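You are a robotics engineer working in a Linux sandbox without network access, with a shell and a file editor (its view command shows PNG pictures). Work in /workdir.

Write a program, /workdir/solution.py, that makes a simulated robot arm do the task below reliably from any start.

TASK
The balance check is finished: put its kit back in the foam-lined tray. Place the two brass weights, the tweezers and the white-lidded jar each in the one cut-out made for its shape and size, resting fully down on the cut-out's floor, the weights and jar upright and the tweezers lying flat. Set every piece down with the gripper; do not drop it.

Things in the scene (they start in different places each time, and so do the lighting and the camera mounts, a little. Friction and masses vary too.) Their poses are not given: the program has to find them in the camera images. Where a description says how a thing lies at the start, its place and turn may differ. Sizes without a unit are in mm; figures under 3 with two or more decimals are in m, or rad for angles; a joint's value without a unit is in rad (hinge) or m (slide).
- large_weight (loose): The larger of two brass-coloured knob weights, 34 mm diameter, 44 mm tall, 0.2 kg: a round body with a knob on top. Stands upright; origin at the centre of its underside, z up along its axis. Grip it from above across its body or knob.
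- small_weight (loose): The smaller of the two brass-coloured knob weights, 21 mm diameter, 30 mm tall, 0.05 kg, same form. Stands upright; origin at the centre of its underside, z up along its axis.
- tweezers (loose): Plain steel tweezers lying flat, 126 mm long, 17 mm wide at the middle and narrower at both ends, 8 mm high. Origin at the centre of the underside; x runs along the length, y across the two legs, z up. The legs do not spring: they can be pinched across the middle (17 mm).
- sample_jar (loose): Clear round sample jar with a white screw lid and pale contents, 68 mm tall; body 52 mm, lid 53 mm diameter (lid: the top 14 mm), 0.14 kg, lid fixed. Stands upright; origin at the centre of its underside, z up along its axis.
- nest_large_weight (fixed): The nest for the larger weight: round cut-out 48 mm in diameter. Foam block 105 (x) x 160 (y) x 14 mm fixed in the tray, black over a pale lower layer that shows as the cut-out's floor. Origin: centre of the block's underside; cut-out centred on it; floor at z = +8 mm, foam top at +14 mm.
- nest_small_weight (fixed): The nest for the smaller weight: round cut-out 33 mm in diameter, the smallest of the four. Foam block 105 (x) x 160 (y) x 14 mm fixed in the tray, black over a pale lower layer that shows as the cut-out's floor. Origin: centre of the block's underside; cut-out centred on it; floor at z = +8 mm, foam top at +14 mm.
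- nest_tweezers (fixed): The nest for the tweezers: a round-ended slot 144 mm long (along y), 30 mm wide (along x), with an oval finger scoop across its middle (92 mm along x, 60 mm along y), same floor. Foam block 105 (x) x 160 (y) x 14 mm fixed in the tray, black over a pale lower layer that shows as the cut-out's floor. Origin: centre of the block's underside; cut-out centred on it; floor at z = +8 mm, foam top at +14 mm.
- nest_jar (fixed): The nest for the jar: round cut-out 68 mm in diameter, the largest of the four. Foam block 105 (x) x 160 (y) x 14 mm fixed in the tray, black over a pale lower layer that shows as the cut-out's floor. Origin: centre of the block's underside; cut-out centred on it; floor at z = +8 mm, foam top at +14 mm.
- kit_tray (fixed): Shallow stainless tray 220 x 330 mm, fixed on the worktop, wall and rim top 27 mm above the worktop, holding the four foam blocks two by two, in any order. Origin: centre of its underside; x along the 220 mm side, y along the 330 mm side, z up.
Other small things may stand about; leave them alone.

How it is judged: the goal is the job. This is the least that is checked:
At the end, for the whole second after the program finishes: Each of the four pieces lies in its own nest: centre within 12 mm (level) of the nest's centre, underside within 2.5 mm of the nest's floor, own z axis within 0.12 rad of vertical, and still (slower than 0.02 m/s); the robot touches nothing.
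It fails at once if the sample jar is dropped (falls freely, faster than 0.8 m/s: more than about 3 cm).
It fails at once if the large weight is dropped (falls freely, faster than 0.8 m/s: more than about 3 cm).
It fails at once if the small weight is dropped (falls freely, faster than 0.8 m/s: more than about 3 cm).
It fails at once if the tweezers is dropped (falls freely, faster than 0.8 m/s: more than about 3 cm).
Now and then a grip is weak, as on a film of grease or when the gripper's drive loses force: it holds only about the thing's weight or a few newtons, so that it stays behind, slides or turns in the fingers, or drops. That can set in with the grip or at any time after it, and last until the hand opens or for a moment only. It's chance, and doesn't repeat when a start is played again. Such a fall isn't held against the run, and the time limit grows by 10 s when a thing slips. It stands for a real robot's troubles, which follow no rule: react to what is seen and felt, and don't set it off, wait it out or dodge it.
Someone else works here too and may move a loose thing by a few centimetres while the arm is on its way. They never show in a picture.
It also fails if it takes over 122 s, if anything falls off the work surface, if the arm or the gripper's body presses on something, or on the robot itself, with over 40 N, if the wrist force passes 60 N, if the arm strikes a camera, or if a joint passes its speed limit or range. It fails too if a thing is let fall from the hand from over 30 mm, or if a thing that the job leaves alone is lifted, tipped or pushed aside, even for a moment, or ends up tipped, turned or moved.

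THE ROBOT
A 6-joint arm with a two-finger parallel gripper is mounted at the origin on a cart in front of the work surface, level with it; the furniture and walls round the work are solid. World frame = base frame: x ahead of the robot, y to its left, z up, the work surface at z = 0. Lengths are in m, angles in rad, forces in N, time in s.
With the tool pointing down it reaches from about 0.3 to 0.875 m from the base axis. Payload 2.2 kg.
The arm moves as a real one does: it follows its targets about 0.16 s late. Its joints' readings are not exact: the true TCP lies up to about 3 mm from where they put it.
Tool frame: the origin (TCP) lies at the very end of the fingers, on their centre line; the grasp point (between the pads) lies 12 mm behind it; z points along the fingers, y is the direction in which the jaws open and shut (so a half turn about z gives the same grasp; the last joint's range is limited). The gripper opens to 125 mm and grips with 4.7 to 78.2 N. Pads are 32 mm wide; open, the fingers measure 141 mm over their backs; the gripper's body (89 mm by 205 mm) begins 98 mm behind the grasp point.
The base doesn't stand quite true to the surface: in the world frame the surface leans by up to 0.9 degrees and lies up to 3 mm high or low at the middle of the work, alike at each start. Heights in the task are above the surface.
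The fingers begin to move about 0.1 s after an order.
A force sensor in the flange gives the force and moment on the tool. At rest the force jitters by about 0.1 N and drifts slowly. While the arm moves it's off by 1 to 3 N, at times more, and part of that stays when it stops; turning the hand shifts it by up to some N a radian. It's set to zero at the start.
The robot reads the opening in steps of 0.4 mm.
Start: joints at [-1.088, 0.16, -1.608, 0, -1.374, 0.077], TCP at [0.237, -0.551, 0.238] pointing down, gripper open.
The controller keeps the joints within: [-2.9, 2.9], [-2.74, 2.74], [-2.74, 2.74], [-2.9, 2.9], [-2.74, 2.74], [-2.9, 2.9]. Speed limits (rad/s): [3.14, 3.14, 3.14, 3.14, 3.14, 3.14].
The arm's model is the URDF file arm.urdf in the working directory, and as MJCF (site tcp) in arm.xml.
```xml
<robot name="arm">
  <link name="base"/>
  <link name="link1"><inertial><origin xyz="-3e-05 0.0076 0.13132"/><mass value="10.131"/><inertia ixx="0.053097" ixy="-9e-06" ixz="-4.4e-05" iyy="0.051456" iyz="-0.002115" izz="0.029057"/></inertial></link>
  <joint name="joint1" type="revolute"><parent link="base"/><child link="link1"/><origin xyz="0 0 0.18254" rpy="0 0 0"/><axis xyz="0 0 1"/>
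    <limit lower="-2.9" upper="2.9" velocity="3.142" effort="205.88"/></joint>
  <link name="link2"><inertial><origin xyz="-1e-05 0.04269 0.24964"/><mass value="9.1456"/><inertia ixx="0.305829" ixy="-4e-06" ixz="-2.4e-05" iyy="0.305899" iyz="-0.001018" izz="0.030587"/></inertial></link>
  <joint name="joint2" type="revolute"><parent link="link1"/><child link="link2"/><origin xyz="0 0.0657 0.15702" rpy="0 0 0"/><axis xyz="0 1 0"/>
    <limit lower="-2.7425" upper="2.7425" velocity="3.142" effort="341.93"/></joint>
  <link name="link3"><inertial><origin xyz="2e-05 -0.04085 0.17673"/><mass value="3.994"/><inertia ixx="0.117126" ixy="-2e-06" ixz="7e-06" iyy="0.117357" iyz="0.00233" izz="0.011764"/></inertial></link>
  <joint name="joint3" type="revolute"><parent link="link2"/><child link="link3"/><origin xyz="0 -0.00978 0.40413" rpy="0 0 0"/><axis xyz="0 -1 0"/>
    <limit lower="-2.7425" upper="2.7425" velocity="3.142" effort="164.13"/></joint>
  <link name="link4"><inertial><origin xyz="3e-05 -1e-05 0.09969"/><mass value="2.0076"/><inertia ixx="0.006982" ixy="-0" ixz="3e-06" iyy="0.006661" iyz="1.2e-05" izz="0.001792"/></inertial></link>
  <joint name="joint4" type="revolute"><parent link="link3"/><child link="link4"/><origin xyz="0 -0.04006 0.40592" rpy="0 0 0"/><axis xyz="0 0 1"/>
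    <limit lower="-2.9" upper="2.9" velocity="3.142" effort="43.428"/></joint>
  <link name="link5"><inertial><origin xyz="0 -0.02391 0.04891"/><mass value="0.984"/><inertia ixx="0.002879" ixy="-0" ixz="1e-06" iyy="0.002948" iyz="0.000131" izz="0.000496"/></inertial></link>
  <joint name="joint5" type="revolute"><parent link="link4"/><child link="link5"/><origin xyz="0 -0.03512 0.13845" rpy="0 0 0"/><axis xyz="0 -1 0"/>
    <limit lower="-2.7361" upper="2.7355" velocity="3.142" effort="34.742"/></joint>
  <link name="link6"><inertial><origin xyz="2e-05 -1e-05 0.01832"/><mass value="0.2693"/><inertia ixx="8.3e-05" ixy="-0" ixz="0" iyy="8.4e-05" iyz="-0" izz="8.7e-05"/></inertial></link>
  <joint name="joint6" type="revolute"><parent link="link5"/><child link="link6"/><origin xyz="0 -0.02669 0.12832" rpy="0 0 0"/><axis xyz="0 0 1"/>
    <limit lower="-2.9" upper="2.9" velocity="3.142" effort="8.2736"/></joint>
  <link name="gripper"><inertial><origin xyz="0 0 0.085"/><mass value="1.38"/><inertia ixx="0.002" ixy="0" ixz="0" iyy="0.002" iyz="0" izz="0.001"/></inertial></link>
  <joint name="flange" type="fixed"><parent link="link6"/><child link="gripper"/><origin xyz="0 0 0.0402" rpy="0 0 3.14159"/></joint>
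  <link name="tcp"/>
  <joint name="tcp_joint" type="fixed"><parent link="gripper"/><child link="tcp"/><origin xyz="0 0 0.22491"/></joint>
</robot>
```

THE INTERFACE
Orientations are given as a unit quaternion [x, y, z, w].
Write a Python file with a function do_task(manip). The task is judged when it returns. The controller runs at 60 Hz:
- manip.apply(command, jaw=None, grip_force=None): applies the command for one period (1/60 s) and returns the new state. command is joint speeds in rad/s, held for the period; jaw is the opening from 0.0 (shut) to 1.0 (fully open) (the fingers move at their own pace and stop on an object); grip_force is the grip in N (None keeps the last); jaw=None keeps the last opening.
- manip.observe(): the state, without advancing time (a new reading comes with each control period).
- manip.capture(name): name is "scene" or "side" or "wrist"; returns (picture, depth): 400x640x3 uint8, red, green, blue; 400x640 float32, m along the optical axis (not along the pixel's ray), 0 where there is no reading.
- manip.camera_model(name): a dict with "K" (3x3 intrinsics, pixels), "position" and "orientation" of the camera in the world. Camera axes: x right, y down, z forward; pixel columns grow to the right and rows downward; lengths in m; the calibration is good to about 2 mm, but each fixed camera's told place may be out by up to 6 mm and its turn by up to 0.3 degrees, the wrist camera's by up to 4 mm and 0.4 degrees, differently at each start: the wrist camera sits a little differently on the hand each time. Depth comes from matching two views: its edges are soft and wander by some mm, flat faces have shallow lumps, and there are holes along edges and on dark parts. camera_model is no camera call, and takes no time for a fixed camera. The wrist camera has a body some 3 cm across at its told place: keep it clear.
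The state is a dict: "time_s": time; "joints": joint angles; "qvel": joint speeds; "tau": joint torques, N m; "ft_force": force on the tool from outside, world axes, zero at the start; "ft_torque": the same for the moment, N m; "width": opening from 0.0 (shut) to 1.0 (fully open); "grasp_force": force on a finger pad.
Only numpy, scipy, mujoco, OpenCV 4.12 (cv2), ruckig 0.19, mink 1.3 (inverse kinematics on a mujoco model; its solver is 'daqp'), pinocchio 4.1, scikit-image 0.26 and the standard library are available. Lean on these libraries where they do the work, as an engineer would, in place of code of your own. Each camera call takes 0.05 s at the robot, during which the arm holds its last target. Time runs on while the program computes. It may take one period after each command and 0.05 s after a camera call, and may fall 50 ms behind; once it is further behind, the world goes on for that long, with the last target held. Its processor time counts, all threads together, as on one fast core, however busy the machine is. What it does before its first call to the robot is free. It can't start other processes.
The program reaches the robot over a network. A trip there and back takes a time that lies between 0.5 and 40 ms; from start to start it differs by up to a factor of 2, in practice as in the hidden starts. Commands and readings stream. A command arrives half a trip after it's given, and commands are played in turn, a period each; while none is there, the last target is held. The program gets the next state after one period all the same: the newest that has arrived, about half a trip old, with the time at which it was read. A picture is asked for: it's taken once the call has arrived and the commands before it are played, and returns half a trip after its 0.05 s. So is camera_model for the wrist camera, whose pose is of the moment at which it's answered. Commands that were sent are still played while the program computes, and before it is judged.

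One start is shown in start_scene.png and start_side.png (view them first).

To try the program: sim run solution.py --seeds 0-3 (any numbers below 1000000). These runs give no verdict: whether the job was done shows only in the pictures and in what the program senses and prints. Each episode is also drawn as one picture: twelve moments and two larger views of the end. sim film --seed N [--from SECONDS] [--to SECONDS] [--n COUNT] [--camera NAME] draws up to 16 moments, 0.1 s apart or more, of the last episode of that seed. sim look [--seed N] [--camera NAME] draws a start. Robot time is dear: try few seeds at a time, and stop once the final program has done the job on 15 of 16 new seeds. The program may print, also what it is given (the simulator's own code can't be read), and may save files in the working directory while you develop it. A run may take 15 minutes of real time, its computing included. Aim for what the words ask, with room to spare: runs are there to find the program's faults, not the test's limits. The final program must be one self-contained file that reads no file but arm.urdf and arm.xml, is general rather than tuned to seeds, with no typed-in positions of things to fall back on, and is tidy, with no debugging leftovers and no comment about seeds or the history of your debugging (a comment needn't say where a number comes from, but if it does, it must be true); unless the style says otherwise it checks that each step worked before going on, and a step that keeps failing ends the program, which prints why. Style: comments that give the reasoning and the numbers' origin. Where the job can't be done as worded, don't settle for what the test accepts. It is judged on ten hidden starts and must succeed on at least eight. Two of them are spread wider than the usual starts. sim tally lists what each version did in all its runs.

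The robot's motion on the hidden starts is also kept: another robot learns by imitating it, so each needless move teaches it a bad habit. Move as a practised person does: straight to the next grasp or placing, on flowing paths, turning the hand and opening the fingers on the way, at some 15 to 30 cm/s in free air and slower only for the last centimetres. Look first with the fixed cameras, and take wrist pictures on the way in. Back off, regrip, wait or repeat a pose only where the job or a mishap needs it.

```bash
cd /workdir; ls -la; cat arm.xml; sim --help; nproc
```

View /workdir/start_scene.png

View /workdir/start_side.png

```text
total 668
drwxr-xr-x  3 agent agent   4096 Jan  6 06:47 .
drwxr-xr-x 23 root  root    4096 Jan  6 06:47 ..
-rw-r--r--  1 agent agent   3061 Jan  1  1970 arm.urdf
-rw-r--r--  1 agent agent   2096 Jan  1  1970 arm.xml
drwxr-xr-x  2 agent agent   4096 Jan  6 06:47 pics
-rw-r--r--  1 agent agent 298881 Jan  1  1970 start_scene.png
-rw-r--r--  1 agent agent 361634 Jan  1  1970 start_side.png
<mujoco model="arm">
  <compiler angle="radian" eulerseq="XYZ"/>
  <worldbody>
    <body name="link1" pos="0 0 0.18254" euler="0 0 0">
      <joint name="joint1" axis="0 0 1" range="-2.9 2.9" armature="5.01"/>
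      <inertial pos="-3e-05 0.0076 0.13132" mass="10.131" fullinertia="0.053097 0.051456 0.029057 -9e-06 -4.4e-05 -0.002115"/>
      <body name="link2" pos="0 0.0657 0.15702" euler="0 0 0">
        <joint name="joint2" axis="0 1 0" range="-2.7425 2.7425" armature="8.65"/>
        <inertial pos="-1e-05 0.04269 0.24964" mass="9.1456" fullinertia="0.305829 0.305899 0.030587 -4e-06 -2.4e-05 -0.001018"/>
        <body name="link3" pos="0 -0.00978 0.40413" euler="0 0 0">
          <joint name="joint3" axis="0 -1 0" range="-2.7425 2.7425" armature="2.92"/>
          <inertial pos="2e-05 -0.04085 0.17673" mass="3.994" fullinertia="0.117126 0.117357 0.011764 -2e-06 7e-06 0.00233"/>
          <body name="link4" pos="0 -0.04006 0.40592" euler="0 0 0">
            <joint name="joint4" axis="0 0 1" range="-2.9 2.9" armature="0.319"/>
            <inertial pos="3e-05 -1e-05 0.09969" mass="2.0076" fullinertia="0.006982 0.006661 0.001792 -0 3e-06 1.2e-05"/>
            <body name="link5" pos="0 -0.03512 0.13845" euler="0 0 0">
              <joint name="joint5" axis="0 -1 0" range="-2.7361 2.7355" armature="0.213"/>
              <inertial pos="0 -0.02391 0.04891" mass="0.984" fullinertia="0.002879 0.002948 0.000496 -0 1e-06 0.000131"/>
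              <body name="link6" pos="0 -0.02669 0.12832" euler="0 0 0">
                <joint name="joint6" axis="0 0 1" range="-2.9 2.9" armature="0.0207"/>
                <inertial pos="2e-05 -1e-05 0.01832" mass="0.2693" fullinertia="8.3e-05 8.4e-05 8.7e-05 -0 0 -0"/>
                <body name="gripper" pos="0 0 0.0402" euler="0 0 3.14159">
                  <inertial pos="0 0 0.085" mass="1.38" diaginertia="0.002 0.002 0.001"/>
                  <site name="tcp" pos="0 0 0.22491"/>
                </body>
              </body>
            </body>
          </body>
        </body>
      </body>
    </body>
  </worldbody>
</mujoco>usage: sim [-h] {run,look,film,tally} ...

positional arguments:
  {run,look,film,tally}

options:
  -h, --help            show this help message and exit
4
```

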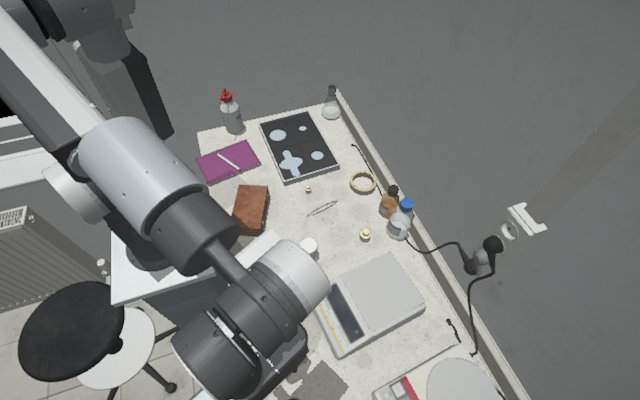

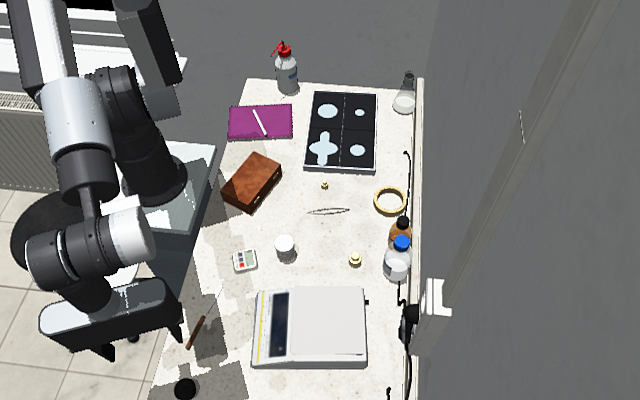

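```bash
cd /workdir; sim run -h; sim look -h; sim film -h; ls pics; mkdir -p dev data
cat > dev/grab.py <<'E'
import numpy as np, pickle, time, os, glob
def do_task(manip):
    d={'state':manip.observe()}
    for n in ('scene','side','wrist'):
        d[n]=(manip.capture(n),manip.camera_model(n))
    print(d['state']); print({n:d[n][1] for n in ('scene','side','wrist')})
    k=int(time.time()*1000)
    pickle.dump(d,open(f'/workdir/data/start_{k}.pkl','wb')); print(k)
E
sim run dev/grab.py --seeds 0-1
```

```text
usage: sim run [-h] [--seeds SEEDS] [--film] program

positional arguments:
  program

options:
  -h, --help     show this help message and exit
  --seeds SEEDS
  --film
usage: sim look [-h] [--seed SEED] [--camera CAMERA]

options:
  -h, --help       show this help message and exit
  --seed SEED
  --camera CAMERA
usage: sim film [-h] [--seed SEED] [--from START] [--to STOP] [--n N]
                [--camera CAMERA]

options:
  -h, --help       show this help message and exit
  --seed SEED
  --from START
  --to STOP
  --n N
  --camera CAMERA
seed 0: ran (1.48 s)
  peaks (forces smoothed over 0.04 s; joint_speed as a share of its limit): {'wrist_N': 0.16, 'joint_speed': 0.0}
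  printed:
    {'time_s': 0.0, 'joints': array([-1.08831521,  0.16010438, -1.60784139,  0.00243652, -1.37404013,
            0.07663087]), 'qvel': array([ 0.00139634, -0.00098837, -0.00153096, -0.00165101, -0.00340206,
            0.00033525]), 'tau': array([ 1.61443963e-01, -4.42626319e+01,  3.39162185e+01, -1.81708868e+00,
           -6.90608698e-03,  4.70242207e-03]), 'ft_force': array([0., 0., 0.]), 'ft_torque': array([-4.97363228e-05, -6.99805952e-04,  4.23319898e-04]), 'grasp_force': 0.0, 'width': 0.999328214971209}
    {'scene': {'K': array([[332.82116274,   0.        , 317.89537226],
           [  0.        , 332.82116274, 201.04352223],
           [  0.        ,   0.        ,   1.        ]]), 'position': array([ 0.3084396 , -0.67289659,  0.93176058]), 'orientation': array([ 0.93609528, -0.15270254,  0.04052226, -0.3142698 ])}, 'side': {'K': array([[488.95972416,   0.        , 325.71325312],
           [  0.        , 488.95972416, 196.08204007],
           [  0.        ,   0.        ,   1.        ]]), 'position': array([ 0.63593775, -0.80024308,  1.20419523]), 'orientation': array([ 0.95426864,  0.0653792 , -0.02802855, -0.29036413])}, 'wrist': {'K': array([[392.05940021,   0.        , 320.60769801],
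           [  0.        , 392.05940021, 191.86704382],
           [  0.        ,   0.        ,   1.        ]]), 'position': array([ 0.26672071, -0.63071856,  0.44156714]), 'orientation': array([-0.19951929,  0.97093505,  0.12989657, -0.02457785])}}
    1799218102216
seed 1: ran (1.51 s)
  peaks (forces smoothed over 0.04 s; joint_speed as a share of its limit): {'wrist_N': 0.16, 'joint_speed': 0.0}
  printed:
    {'time_s': 0.0, 'joints': array([-1.08828405,  0.16013294, -1.60788485,  0.0024055 , -1.37403133,
            0.0767133 ]), 'qvel': array([-0.00018409,  0.00012573, -0.00119388, -0.00079495,  0.0009958 ,
            0.0023294 ]), 'tau': array([ 1.63917049e-01, -4.42775866e+01,  3.39218630e+01, -1.81539504e+00,
            5.69620961e-03,  1.07608067e-02]), 'ft_force': array([0., 0., 0.]), 'ft_torque': array([0.00811115, 0.00540712, 0.00305637]), 'grasp_force': 0.0, 'width': 0.999328214971209}
    {'scene': {'K': array([[332.82116274,   0.        , 317.89537226],
           [  0.        , 332.82116274, 201.04352223],
           [  0.        ,   0.        ,   1.        ]]), 'position': array([ 0.32461294, -0.65449958,  0.93433045]), 'orientation': array([ 0.93545514, -0.15191136,  0.05091251, -0.31504688])}, 'side': {'K': array([[488.95972416,   0.        , 325.71325312],
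           [  0.        , 488.95972416, 196.08204007],
           [  0.        ,   0.        ,   1.        ]]), 'position': array([ 0.65353986, -0.79514375,  1.22735932]), 'orientation': array([ 0.95623532,  0.08193333, -0.02844957, -0.27944867])}, 'wrist': {'K': array([[392.05940021,   0.        , 320.60769801],
           [  0.        , 392.05940021, 191.86704382],
           [  0.        ,   0.        ,   1.        ]]), 'position': array([ 0.26671391, -0.63072378,  0.44157226]), 'orientation': array([-0.19951048,  0.97093726,  0.12989279, -0.02458189])}}
    1799218102203
2 run
```

```bash
cd /workdir; rm data/*; for s in 0 1 2 3 4 5 6 7 8 9 10 11; do sim run dev/grab.py --seeds $s >/dev/null; mv data/start_*.pkl data/s$s.pkl; done; ls data pics; sim look --seed 2
cat > dev/m.py <<'E'
import pickle,cv2,numpy as np
for cam in ('side','scene'):
    ims=[pickle.load(open(f'data/s{s}.pkl','rb'))[cam][0][0][:,160:520,::-1] for s in range(12)]
    cv2.imwrite(f'data/m_{cam}.png',np.vstack([np.hstack(ims[i*4:i*4+4]) for i in range(3)]))
E
python dev/m.py
```

View /workdir/data/m_side.png

View /workdir/data/m_scene.png

```text
data:
s0.pkl
s1.pkl
s10.pkl
s11.pkl
s2.pkl
s3.pkl
s4.pkl
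s5.pkl
s6.pkl
s7.pkl
s8.pkl
s9.pkl

pics:
picture: /workdir/pics/look_1.png
```

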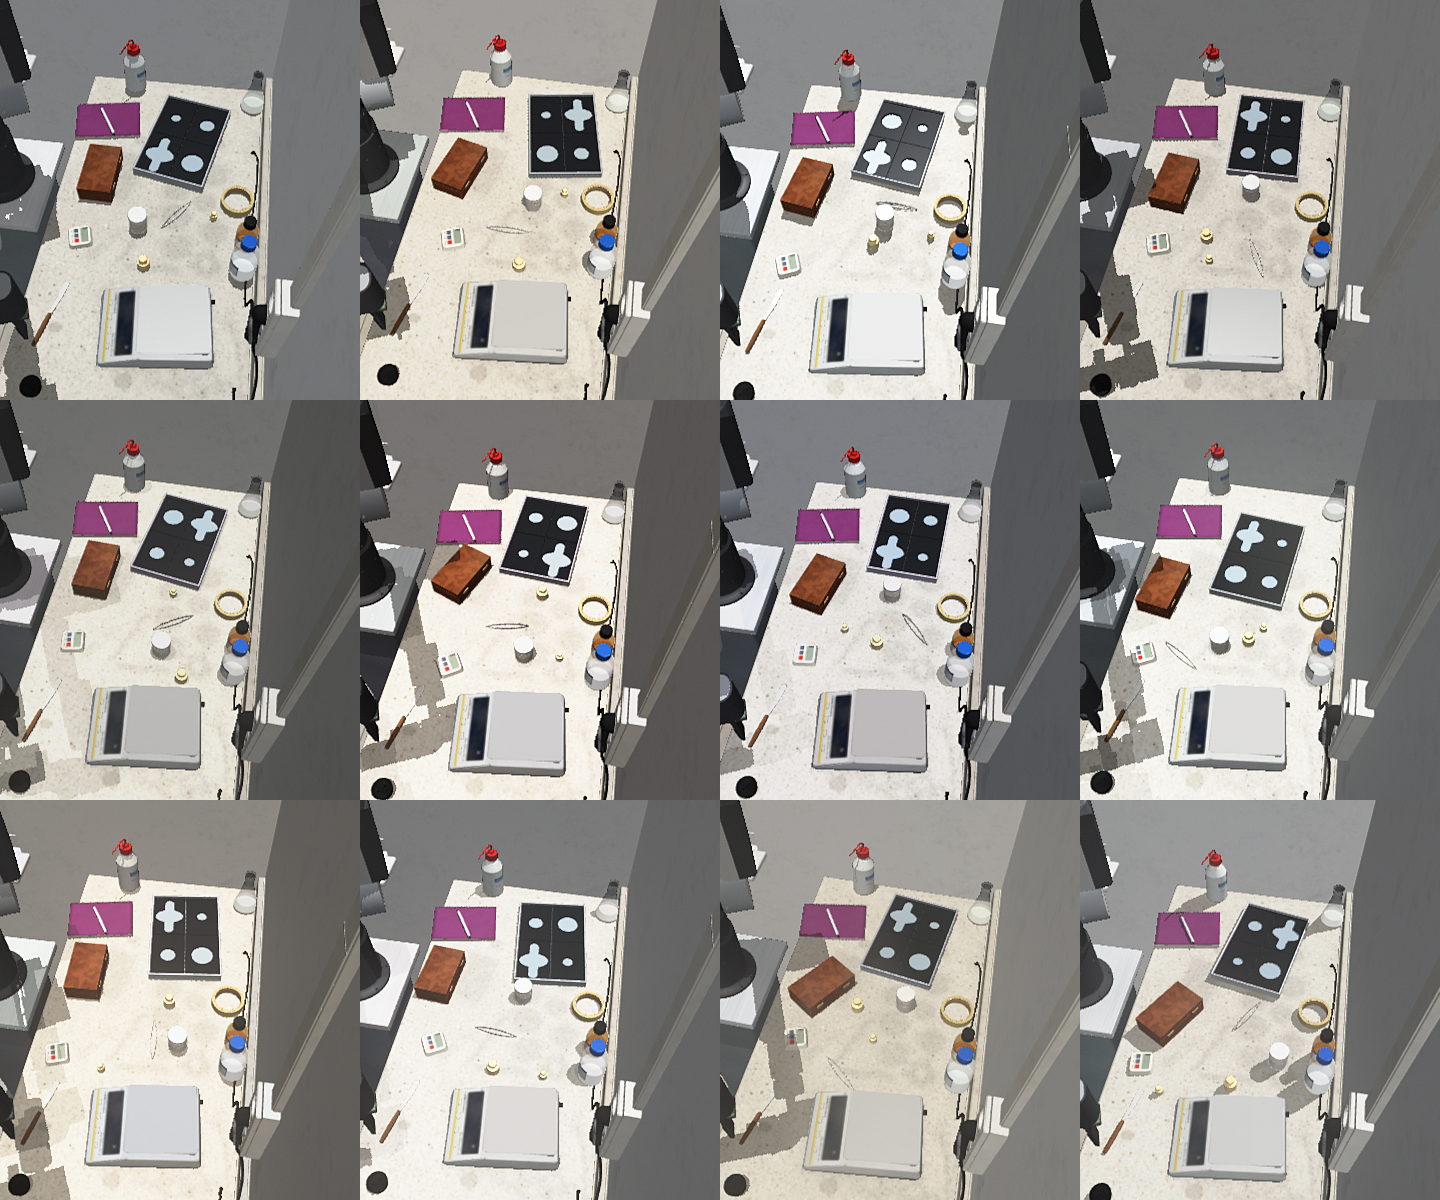

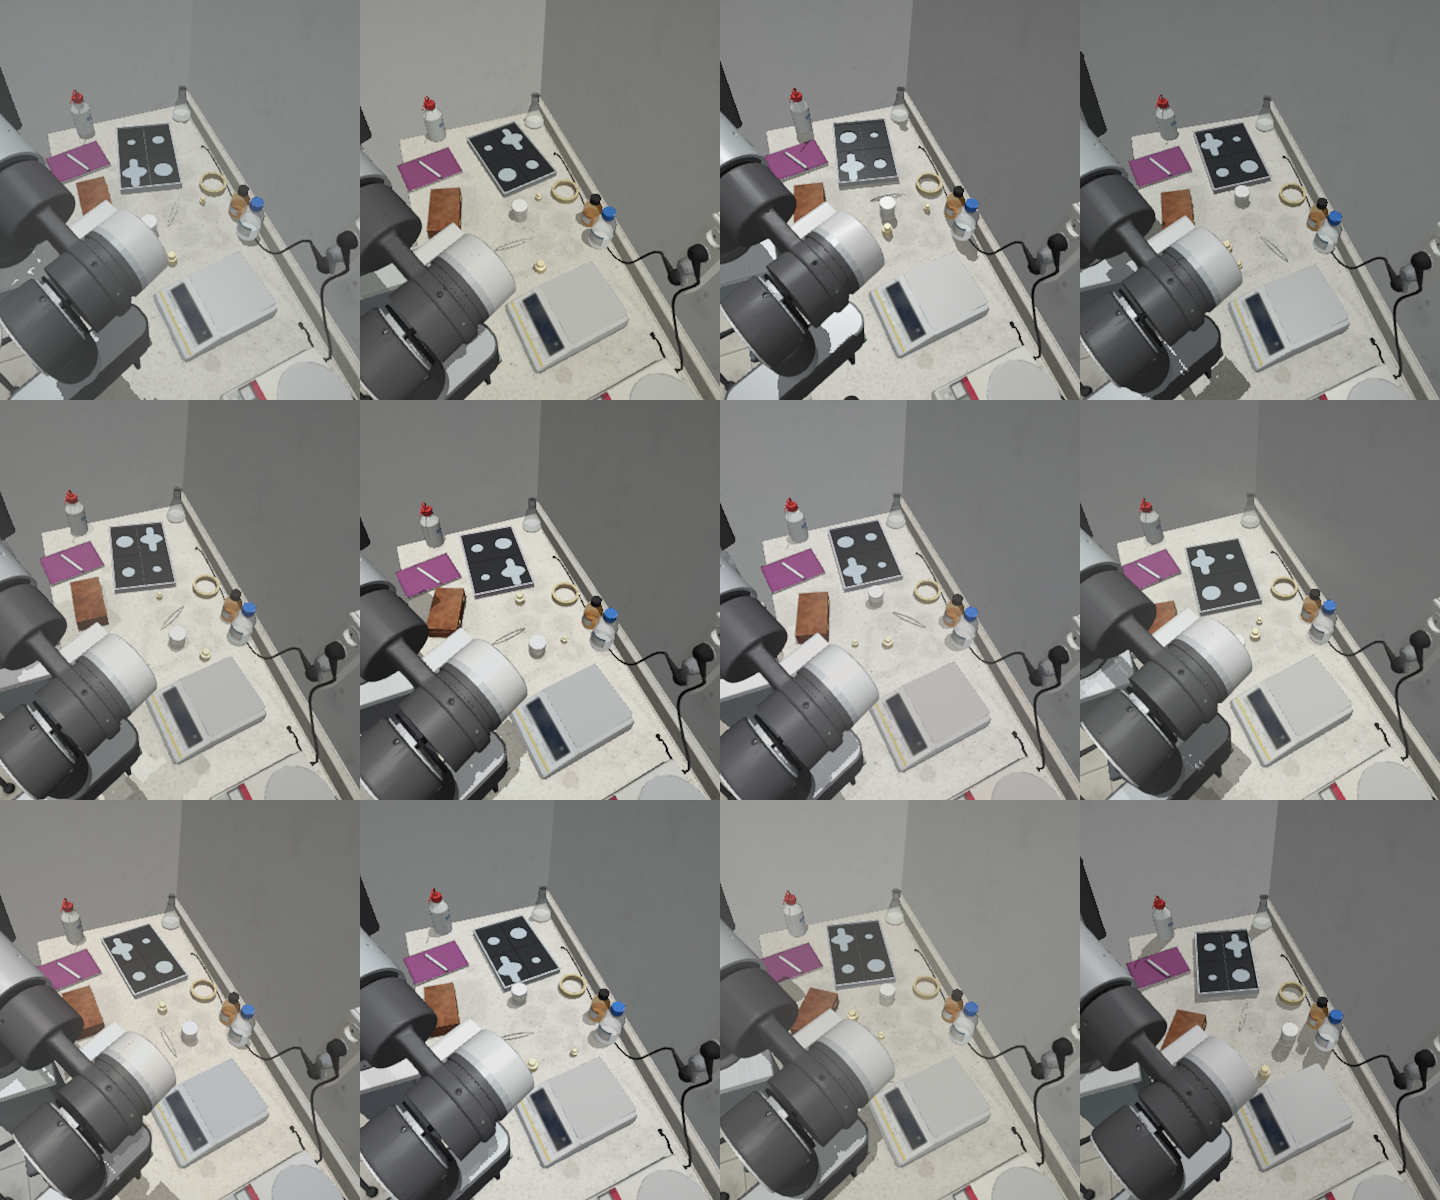

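```bash
cd /workdir; cat > dev/u.py <<'E'
import pickle,cv2,numpy as np
from scipy.spatial.transform import Rotation as Ro
def cloud(dep,cm):
    K=cm['K'];v,u=np.indices(dep.shape)
    P=np.stack([(u-K[0,2])/K[0,0]*dep,(v-K[1,2])/K[1,1]*dep,dep],-1)
    return P@Ro.from_quat(cm['orientation']).as_matrix().T+cm['position']
def plane(P,ok):
    m=ok&(abs(P[...,2])<.02)&(P[...,0]>.3)&(P[...,0]<.85)&(abs(P[...,1])<.6)
    p=P[m];A=np.c_[p[:,:2],np.ones(len(p))];k=np.ones(len(p),bool)
    for t in (.01,.006,.004,.003):
        c=np.linalg.lstsq(A[k],p[k,2],rcond=None)[0];r=p[:,2]-A@c;k=abs(r)<t
    return c,r[k].std()
def hv(h,ok,lo=-.01,hi=.08):
    o=cv2.applyColorMap(np.uint8(np.clip((h-lo)/(hi-lo),0,1)*255),cv2.COLORMAP_TURBO);o[~ok]=0;return o
E
cat > dev/m2.py <<'E'
from u import *
rows=[]
for s in range(12):
    d=pickle.load(open(f'data/s{s}.pkl','rb'))
    for cam in ('side','scene'):
        (im,dep),cm=d[cam];P=cloud(dep,cm);c,sd=plane(P,dep>0);print(s,cam,np.round(c,4),round(c@[.55,0,1],4),round(sd,4))
        if s in(2,10) and cam=='side':
            h=P[...,2]-P[...,0]*c[0]-P[...,1]*c[1]-c[2]
            rows.append(np.hstack([cv2.resize(x[70:310,200:450],None,fx=3,fy=3,interpolation=cv2.INTER_NEAREST) for x in (im[...,::-1],hv(h,dep>0))]))
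cv2.imwrite('data/a.png',np.vstack(rows))
d=pickle.load(open(f'data/s0.pkl','rb'));(im,dep),cm=d['wrist'];P=cloud(dep,cm)
o=[np.hstack([im[...,::-1],hv(dep,dep>0,0,.6)])]
(im,dep),cm=d['side'];P=cloud(dep,cm);ok=dep>0
H=np.full((800,640),-1.,np.float32);C=np.zeros((800,640,3),np.uint8)
p=P[ok];col=im[ok]
for i in np.argsort(p[:,2]):
    u,v=int((p[i,0]+.1)*500),int((.8-p[i,1])*500)
    if 0<=u<638 and 0<=v<798:H[v:v+2,u:u+2]=p[i,2];C[v:v+2,u:u+2]=col[i,::-1]
for x in np.arange(0,1.2,.1):cv2.line(C,(int((x+.1)*500),0),(int((x+.1)*500),800),(0,255,0) if x else (0,0,255))
for y in np.arange(-8,8):cv2.line(C,(0,int((8-y)*50)),(640,int((8-y)*50)),(0,255,0) if y else (0,0,255))
o.append(np.hstack([C,hv(H,H>-1,0,.3)]));cv2.imwrite('data/b.png',np.vstack(o))
E
python dev/m2.py
```

View /workdir/data/a.png

View /workdir/data/b.png

```text
0 side [-0.007   0.0026 -0.0023] -0.0061 0.0017
0 scene [-0.0042  0.001   0.0054] 0.0031 0.0016
1 side [-0.002  -0.0013 -0.0019] -0.003 0.0017
1 scene [ 0.0027  0.0022 -0.0068] -0.0053 0.0016
2 side [ 0.0019  0.0046 -0.0069] -0.0058 0.0017
2 scene [ 0.0001  0.0048 -0.0021] -0.0021 0.0016
3 side [ 0.0009 -0.0045 -0.0084] -0.0079 0.0017
3 scene [ 0.0003 -0.0036 -0.0018] -0.0016 0.0016
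4 side [-0.0033  0.0037  0.0009] -0.0009 0.0016
4 scene [-0.0025 -0.0026  0.0012] -0.0002 0.0015
5 side [-0.0006  0.0022  0.0012] 0.0009 0.0017
5 scene [-0.0026 -0.0024 -0.0044] -0.0058 0.0016
6 side [0.0025 0.0007 0.0039] 0.0053 0.0017
6 scene [ 0.0016 -0.003   0.0035] 0.0044 0.0015
7 side [-0.0006 -0.0027  0.0007] 0.0004 0.0016
7 scene [-0.0033 -0.0004 -0.0014] -0.0033 0.0016
8 side [ 0.     -0.0022 -0.0018] -0.0018 0.0016
8 scene [ 0.0037 -0.0041 -0.0028] -0.0007 0.0016
9 side [-0.0026  0.0033  0.0019] 0.0004 0.0016
9 scene [0.0012 0.0012 0.0013] 0.002 0.0015
10 side [-0.0043  0.0042  0.0049] 0.0025 0.0016
10 scene [0.0012 0.0003 0.0033] 0.004 0.0016
11 side [-0.001   0.0007  0.0012] 0.0007 0.0016
11 scene [-0.0037 -0.0035  0.004 ] 0.0019 0.0016
```

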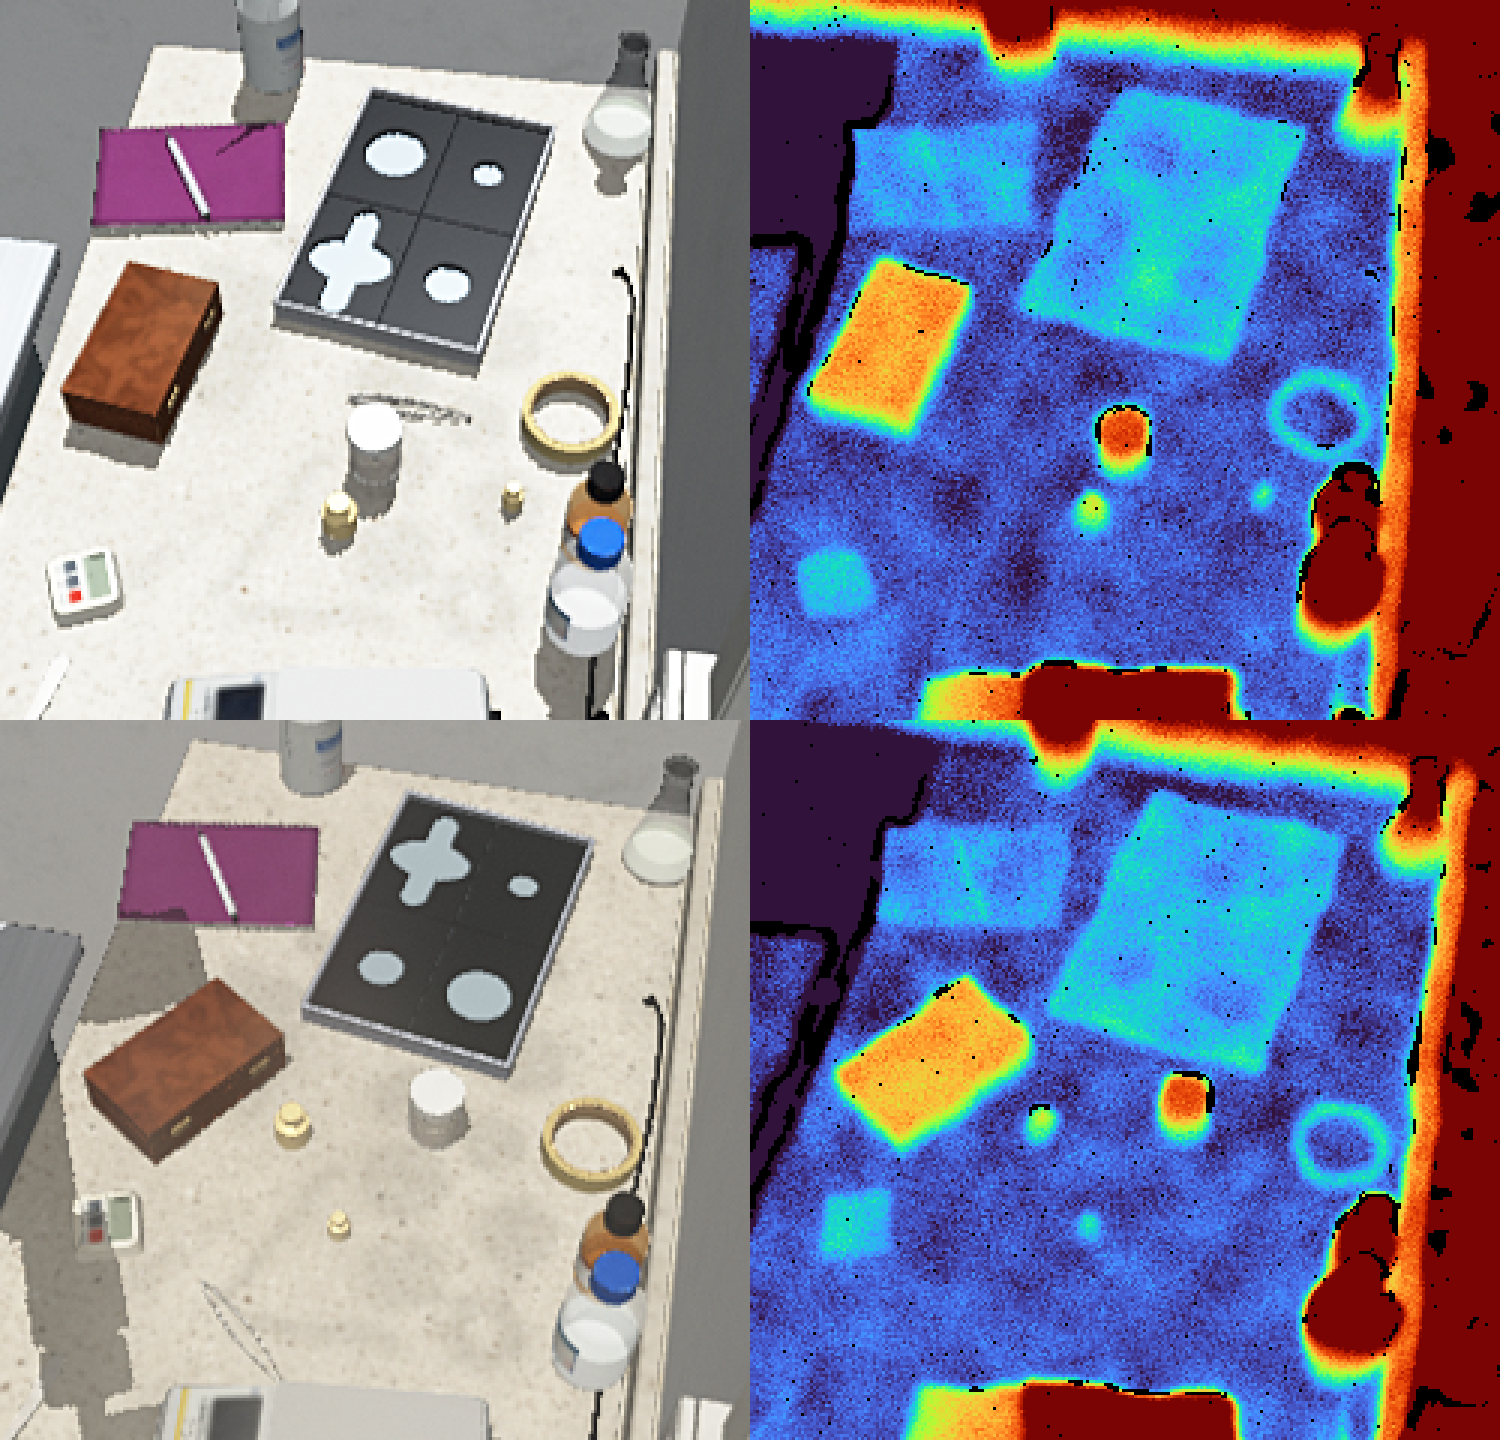

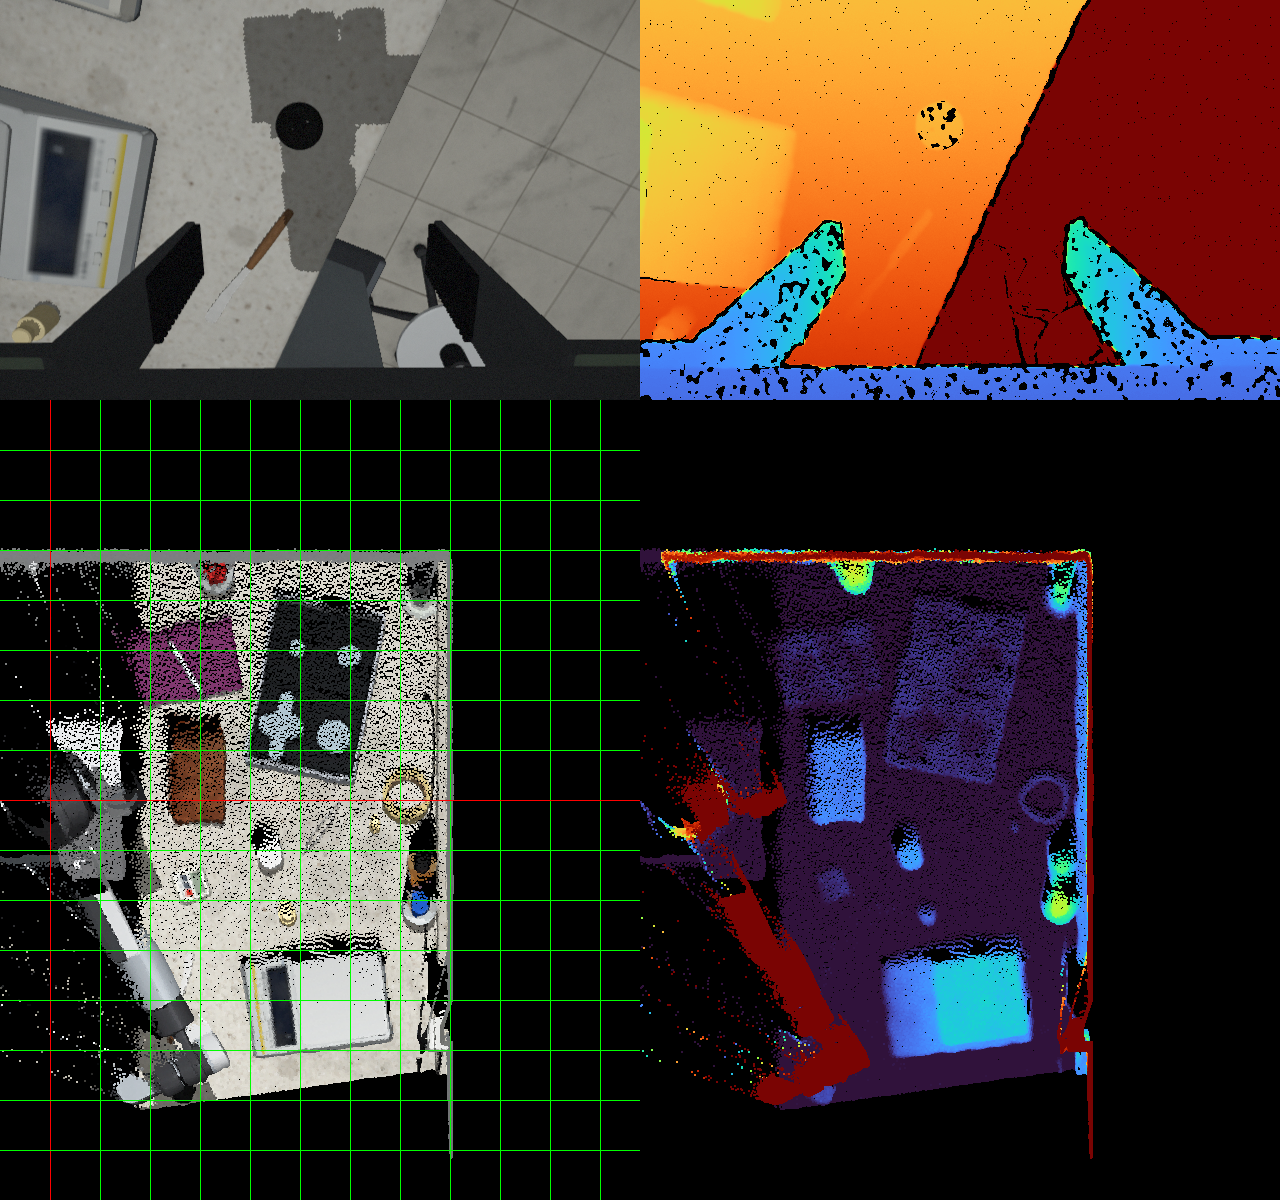

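```bash
cd /workdir; cat > dev/m3.py <<'E'
from u import *
import mujoco
m=mujoco.MjModel.from_xml_path('arm.xml');D=mujoco.MjData(m)
ims=[]
for s in range(12):
    d=pickle.load(open(f'data/s{s}.pkl','rb'));(im,dep),cm=d['wrist']
    D.qpos[:]=d['state']['joints'];mujoco.mj_kinematics(m,D);R=D.site_xmat[0].reshape(3,3);p=D.site_xpos[0]
    Rc=R.T@Ro.from_quat(cm['orientation']).as_matrix()
    if s<3:print(R.round(3),R.T@(cm['position']-p),Rc.round(4))
    P=cloud(dep,cm);T=(P-p)@R
    for sg in(-1,1):
        k=(dep>0)&(dep<.26)&(T[...,1]*sg>0)&(T[...,2]>-.05)&(T[...,2]<-.01)
        print(s,sg,np.percentile(T[k][:,0],[5,50,95]).round(4),np.percentile(T[k][:,1],[5,50,95]).round(4))
    k=(dep>0)&(dep<.26);k[:375]=0;print('  body x',np.median(T[k],0).round(4))
    g=np.uint8(255*(im[...,::-1]/255.)**.6)
    ims.append(cv2.resize(np.hstack([g[200:380,120:230],g[200:380,410:520]]),None,fx=2,fy=2,interpolation=cv2.INTER_NEAREST))
cv2.imwrite('data/a.png',np.vstack([np.hstack(ims[i*4:i*4+4]) for i in range(3)]))
E
python dev/m3.py
```

View /workdir/data/a.png

View /workdir/pics/look_1.png

```text
[[ 0.394 -0.919  0.002]
 [-0.919 -0.394  0.001]
 [-0.001 -0.002 -1.   ]] [ 0.0849116   0.00434307 -0.20331028] [[-6.000e-04 -9.652e-01 -2.615e-01]
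 [ 1.000e+00 -1.000e-04 -1.800e-03]
 [ 1.800e-03 -2.615e-01  9.652e-01]]
0 -1 [-0.0152  0.0041  0.014 ] [-0.0714 -0.0618 -0.061 ]
0 1 [-0.0148  0.0034  0.0142] [0.0621 0.0629 0.0712]
  body x [ 0.0243  0.0041 -0.1351]
[[ 0.394 -0.919  0.002]
 [-0.919 -0.394  0.001]
 [-0.001 -0.002 -1.   ]] [ 0.08492138  0.00435973 -0.20335887] [[-6.000e-04 -9.652e-01 -2.614e-01]
 [ 1.000e+00 -1.000e-04 -1.900e-03]
 [ 1.800e-03 -2.614e-01  9.652e-01]]
1 -1 [-0.0155  0.0047  0.0143] [-0.0755 -0.0659 -0.0652]
1 1 [-0.0138  0.0047  0.0148] [0.0584 0.0593 0.0666]
  body x [ 0.0247  0.0055 -0.1355]
[[ 0.394 -0.919  0.002]
 [-0.919 -0.394  0.002]
 [-0.001 -0.002 -1.   ]] [ 0.08491819  0.00438334 -0.20335332] [[-6.000e-04 -9.652e-01 -2.614e-01]
 [ 1.000e+00 -1.000e-04 -1.800e-03]
 [ 1.800e-03 -2.614e-01  9.652e-01]]
2 -1 [-0.0171  0.002   0.0135] [-0.0709 -0.0622 -0.0615]
2 1 [-0.0161  0.0011  0.0131] [0.062  0.0626 0.0705]
  body x [ 0.0233  0.0037 -0.134 ]
3 -1 [-0.015   0.0049  0.0162] [-0.0714 -0.063  -0.0623]
3 1 [-0.0132  0.0062  0.0164] [0.0613 0.0622 0.0715]
  body x [ 0.0266  0.0049 -0.1376]
4 -1 [-0.0135  0.0067  0.0165] [-0.0709 -0.0631 -0.0623]
4 1 [-0.013   0.0061  0.0171] [0.0618 0.0623 0.0707]
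  body x [ 0.0273  0.0035 -0.1386]
5 -1 [-0.0104  0.0094  0.0192] [-0.0707 -0.0619 -0.0611]
5 1 [-0.0105  0.009   0.0188] [0.0621 0.0629 0.0711]
  body x [ 0.0293  0.0031 -0.1407]
6 -1 [-0.0146  0.0043  0.0159] [-0.0697 -0.062  -0.0612]
6 1 [-0.0145  0.0057  0.0159] [0.0625 0.0632 0.0719]
  body x [ 0.0261  0.0037 -0.1372]
7 -1 [-0.0151  0.004   0.0154] [-0.0731 -0.0641 -0.0631]
7 1 [-0.0126  0.0071  0.0162] [0.0604 0.0611 0.07  ]
  body x [ 0.0264  0.003  -0.1374]
8 -1 [-0.0147  0.0032  0.0152] [-0.0733 -0.0648 -0.064 ]
8 1 [-0.0148  0.004   0.0147] [0.0602 0.0611 0.0688]
  body x [ 0.0249  0.0051 -0.1358]
9 -1 [-0.0139  0.0053  0.0162] [-0.0699 -0.0614 -0.0605]
9 1 [-0.0137  0.0065  0.0162] [0.0633 0.064  0.0727]
  body x [ 0.0259  0.0049 -0.1368]
10 -1 [-0.0153  0.0031  0.0134] [-0.074  -0.0661 -0.0653]
10 1 [-0.017   0.0034  0.014 ] [0.059  0.0599 0.0678]
  body x [ 0.0236  0.0051 -0.1343]
11 -1 [-0.0183  0.0021  0.013 ] [-0.0722 -0.0616 -0.0608]
11 1 [-0.0187  0.0042  0.0132] [0.0627 0.0635 0.0724]
  body x [ 0.0231  0.0028 -0.1339]
```

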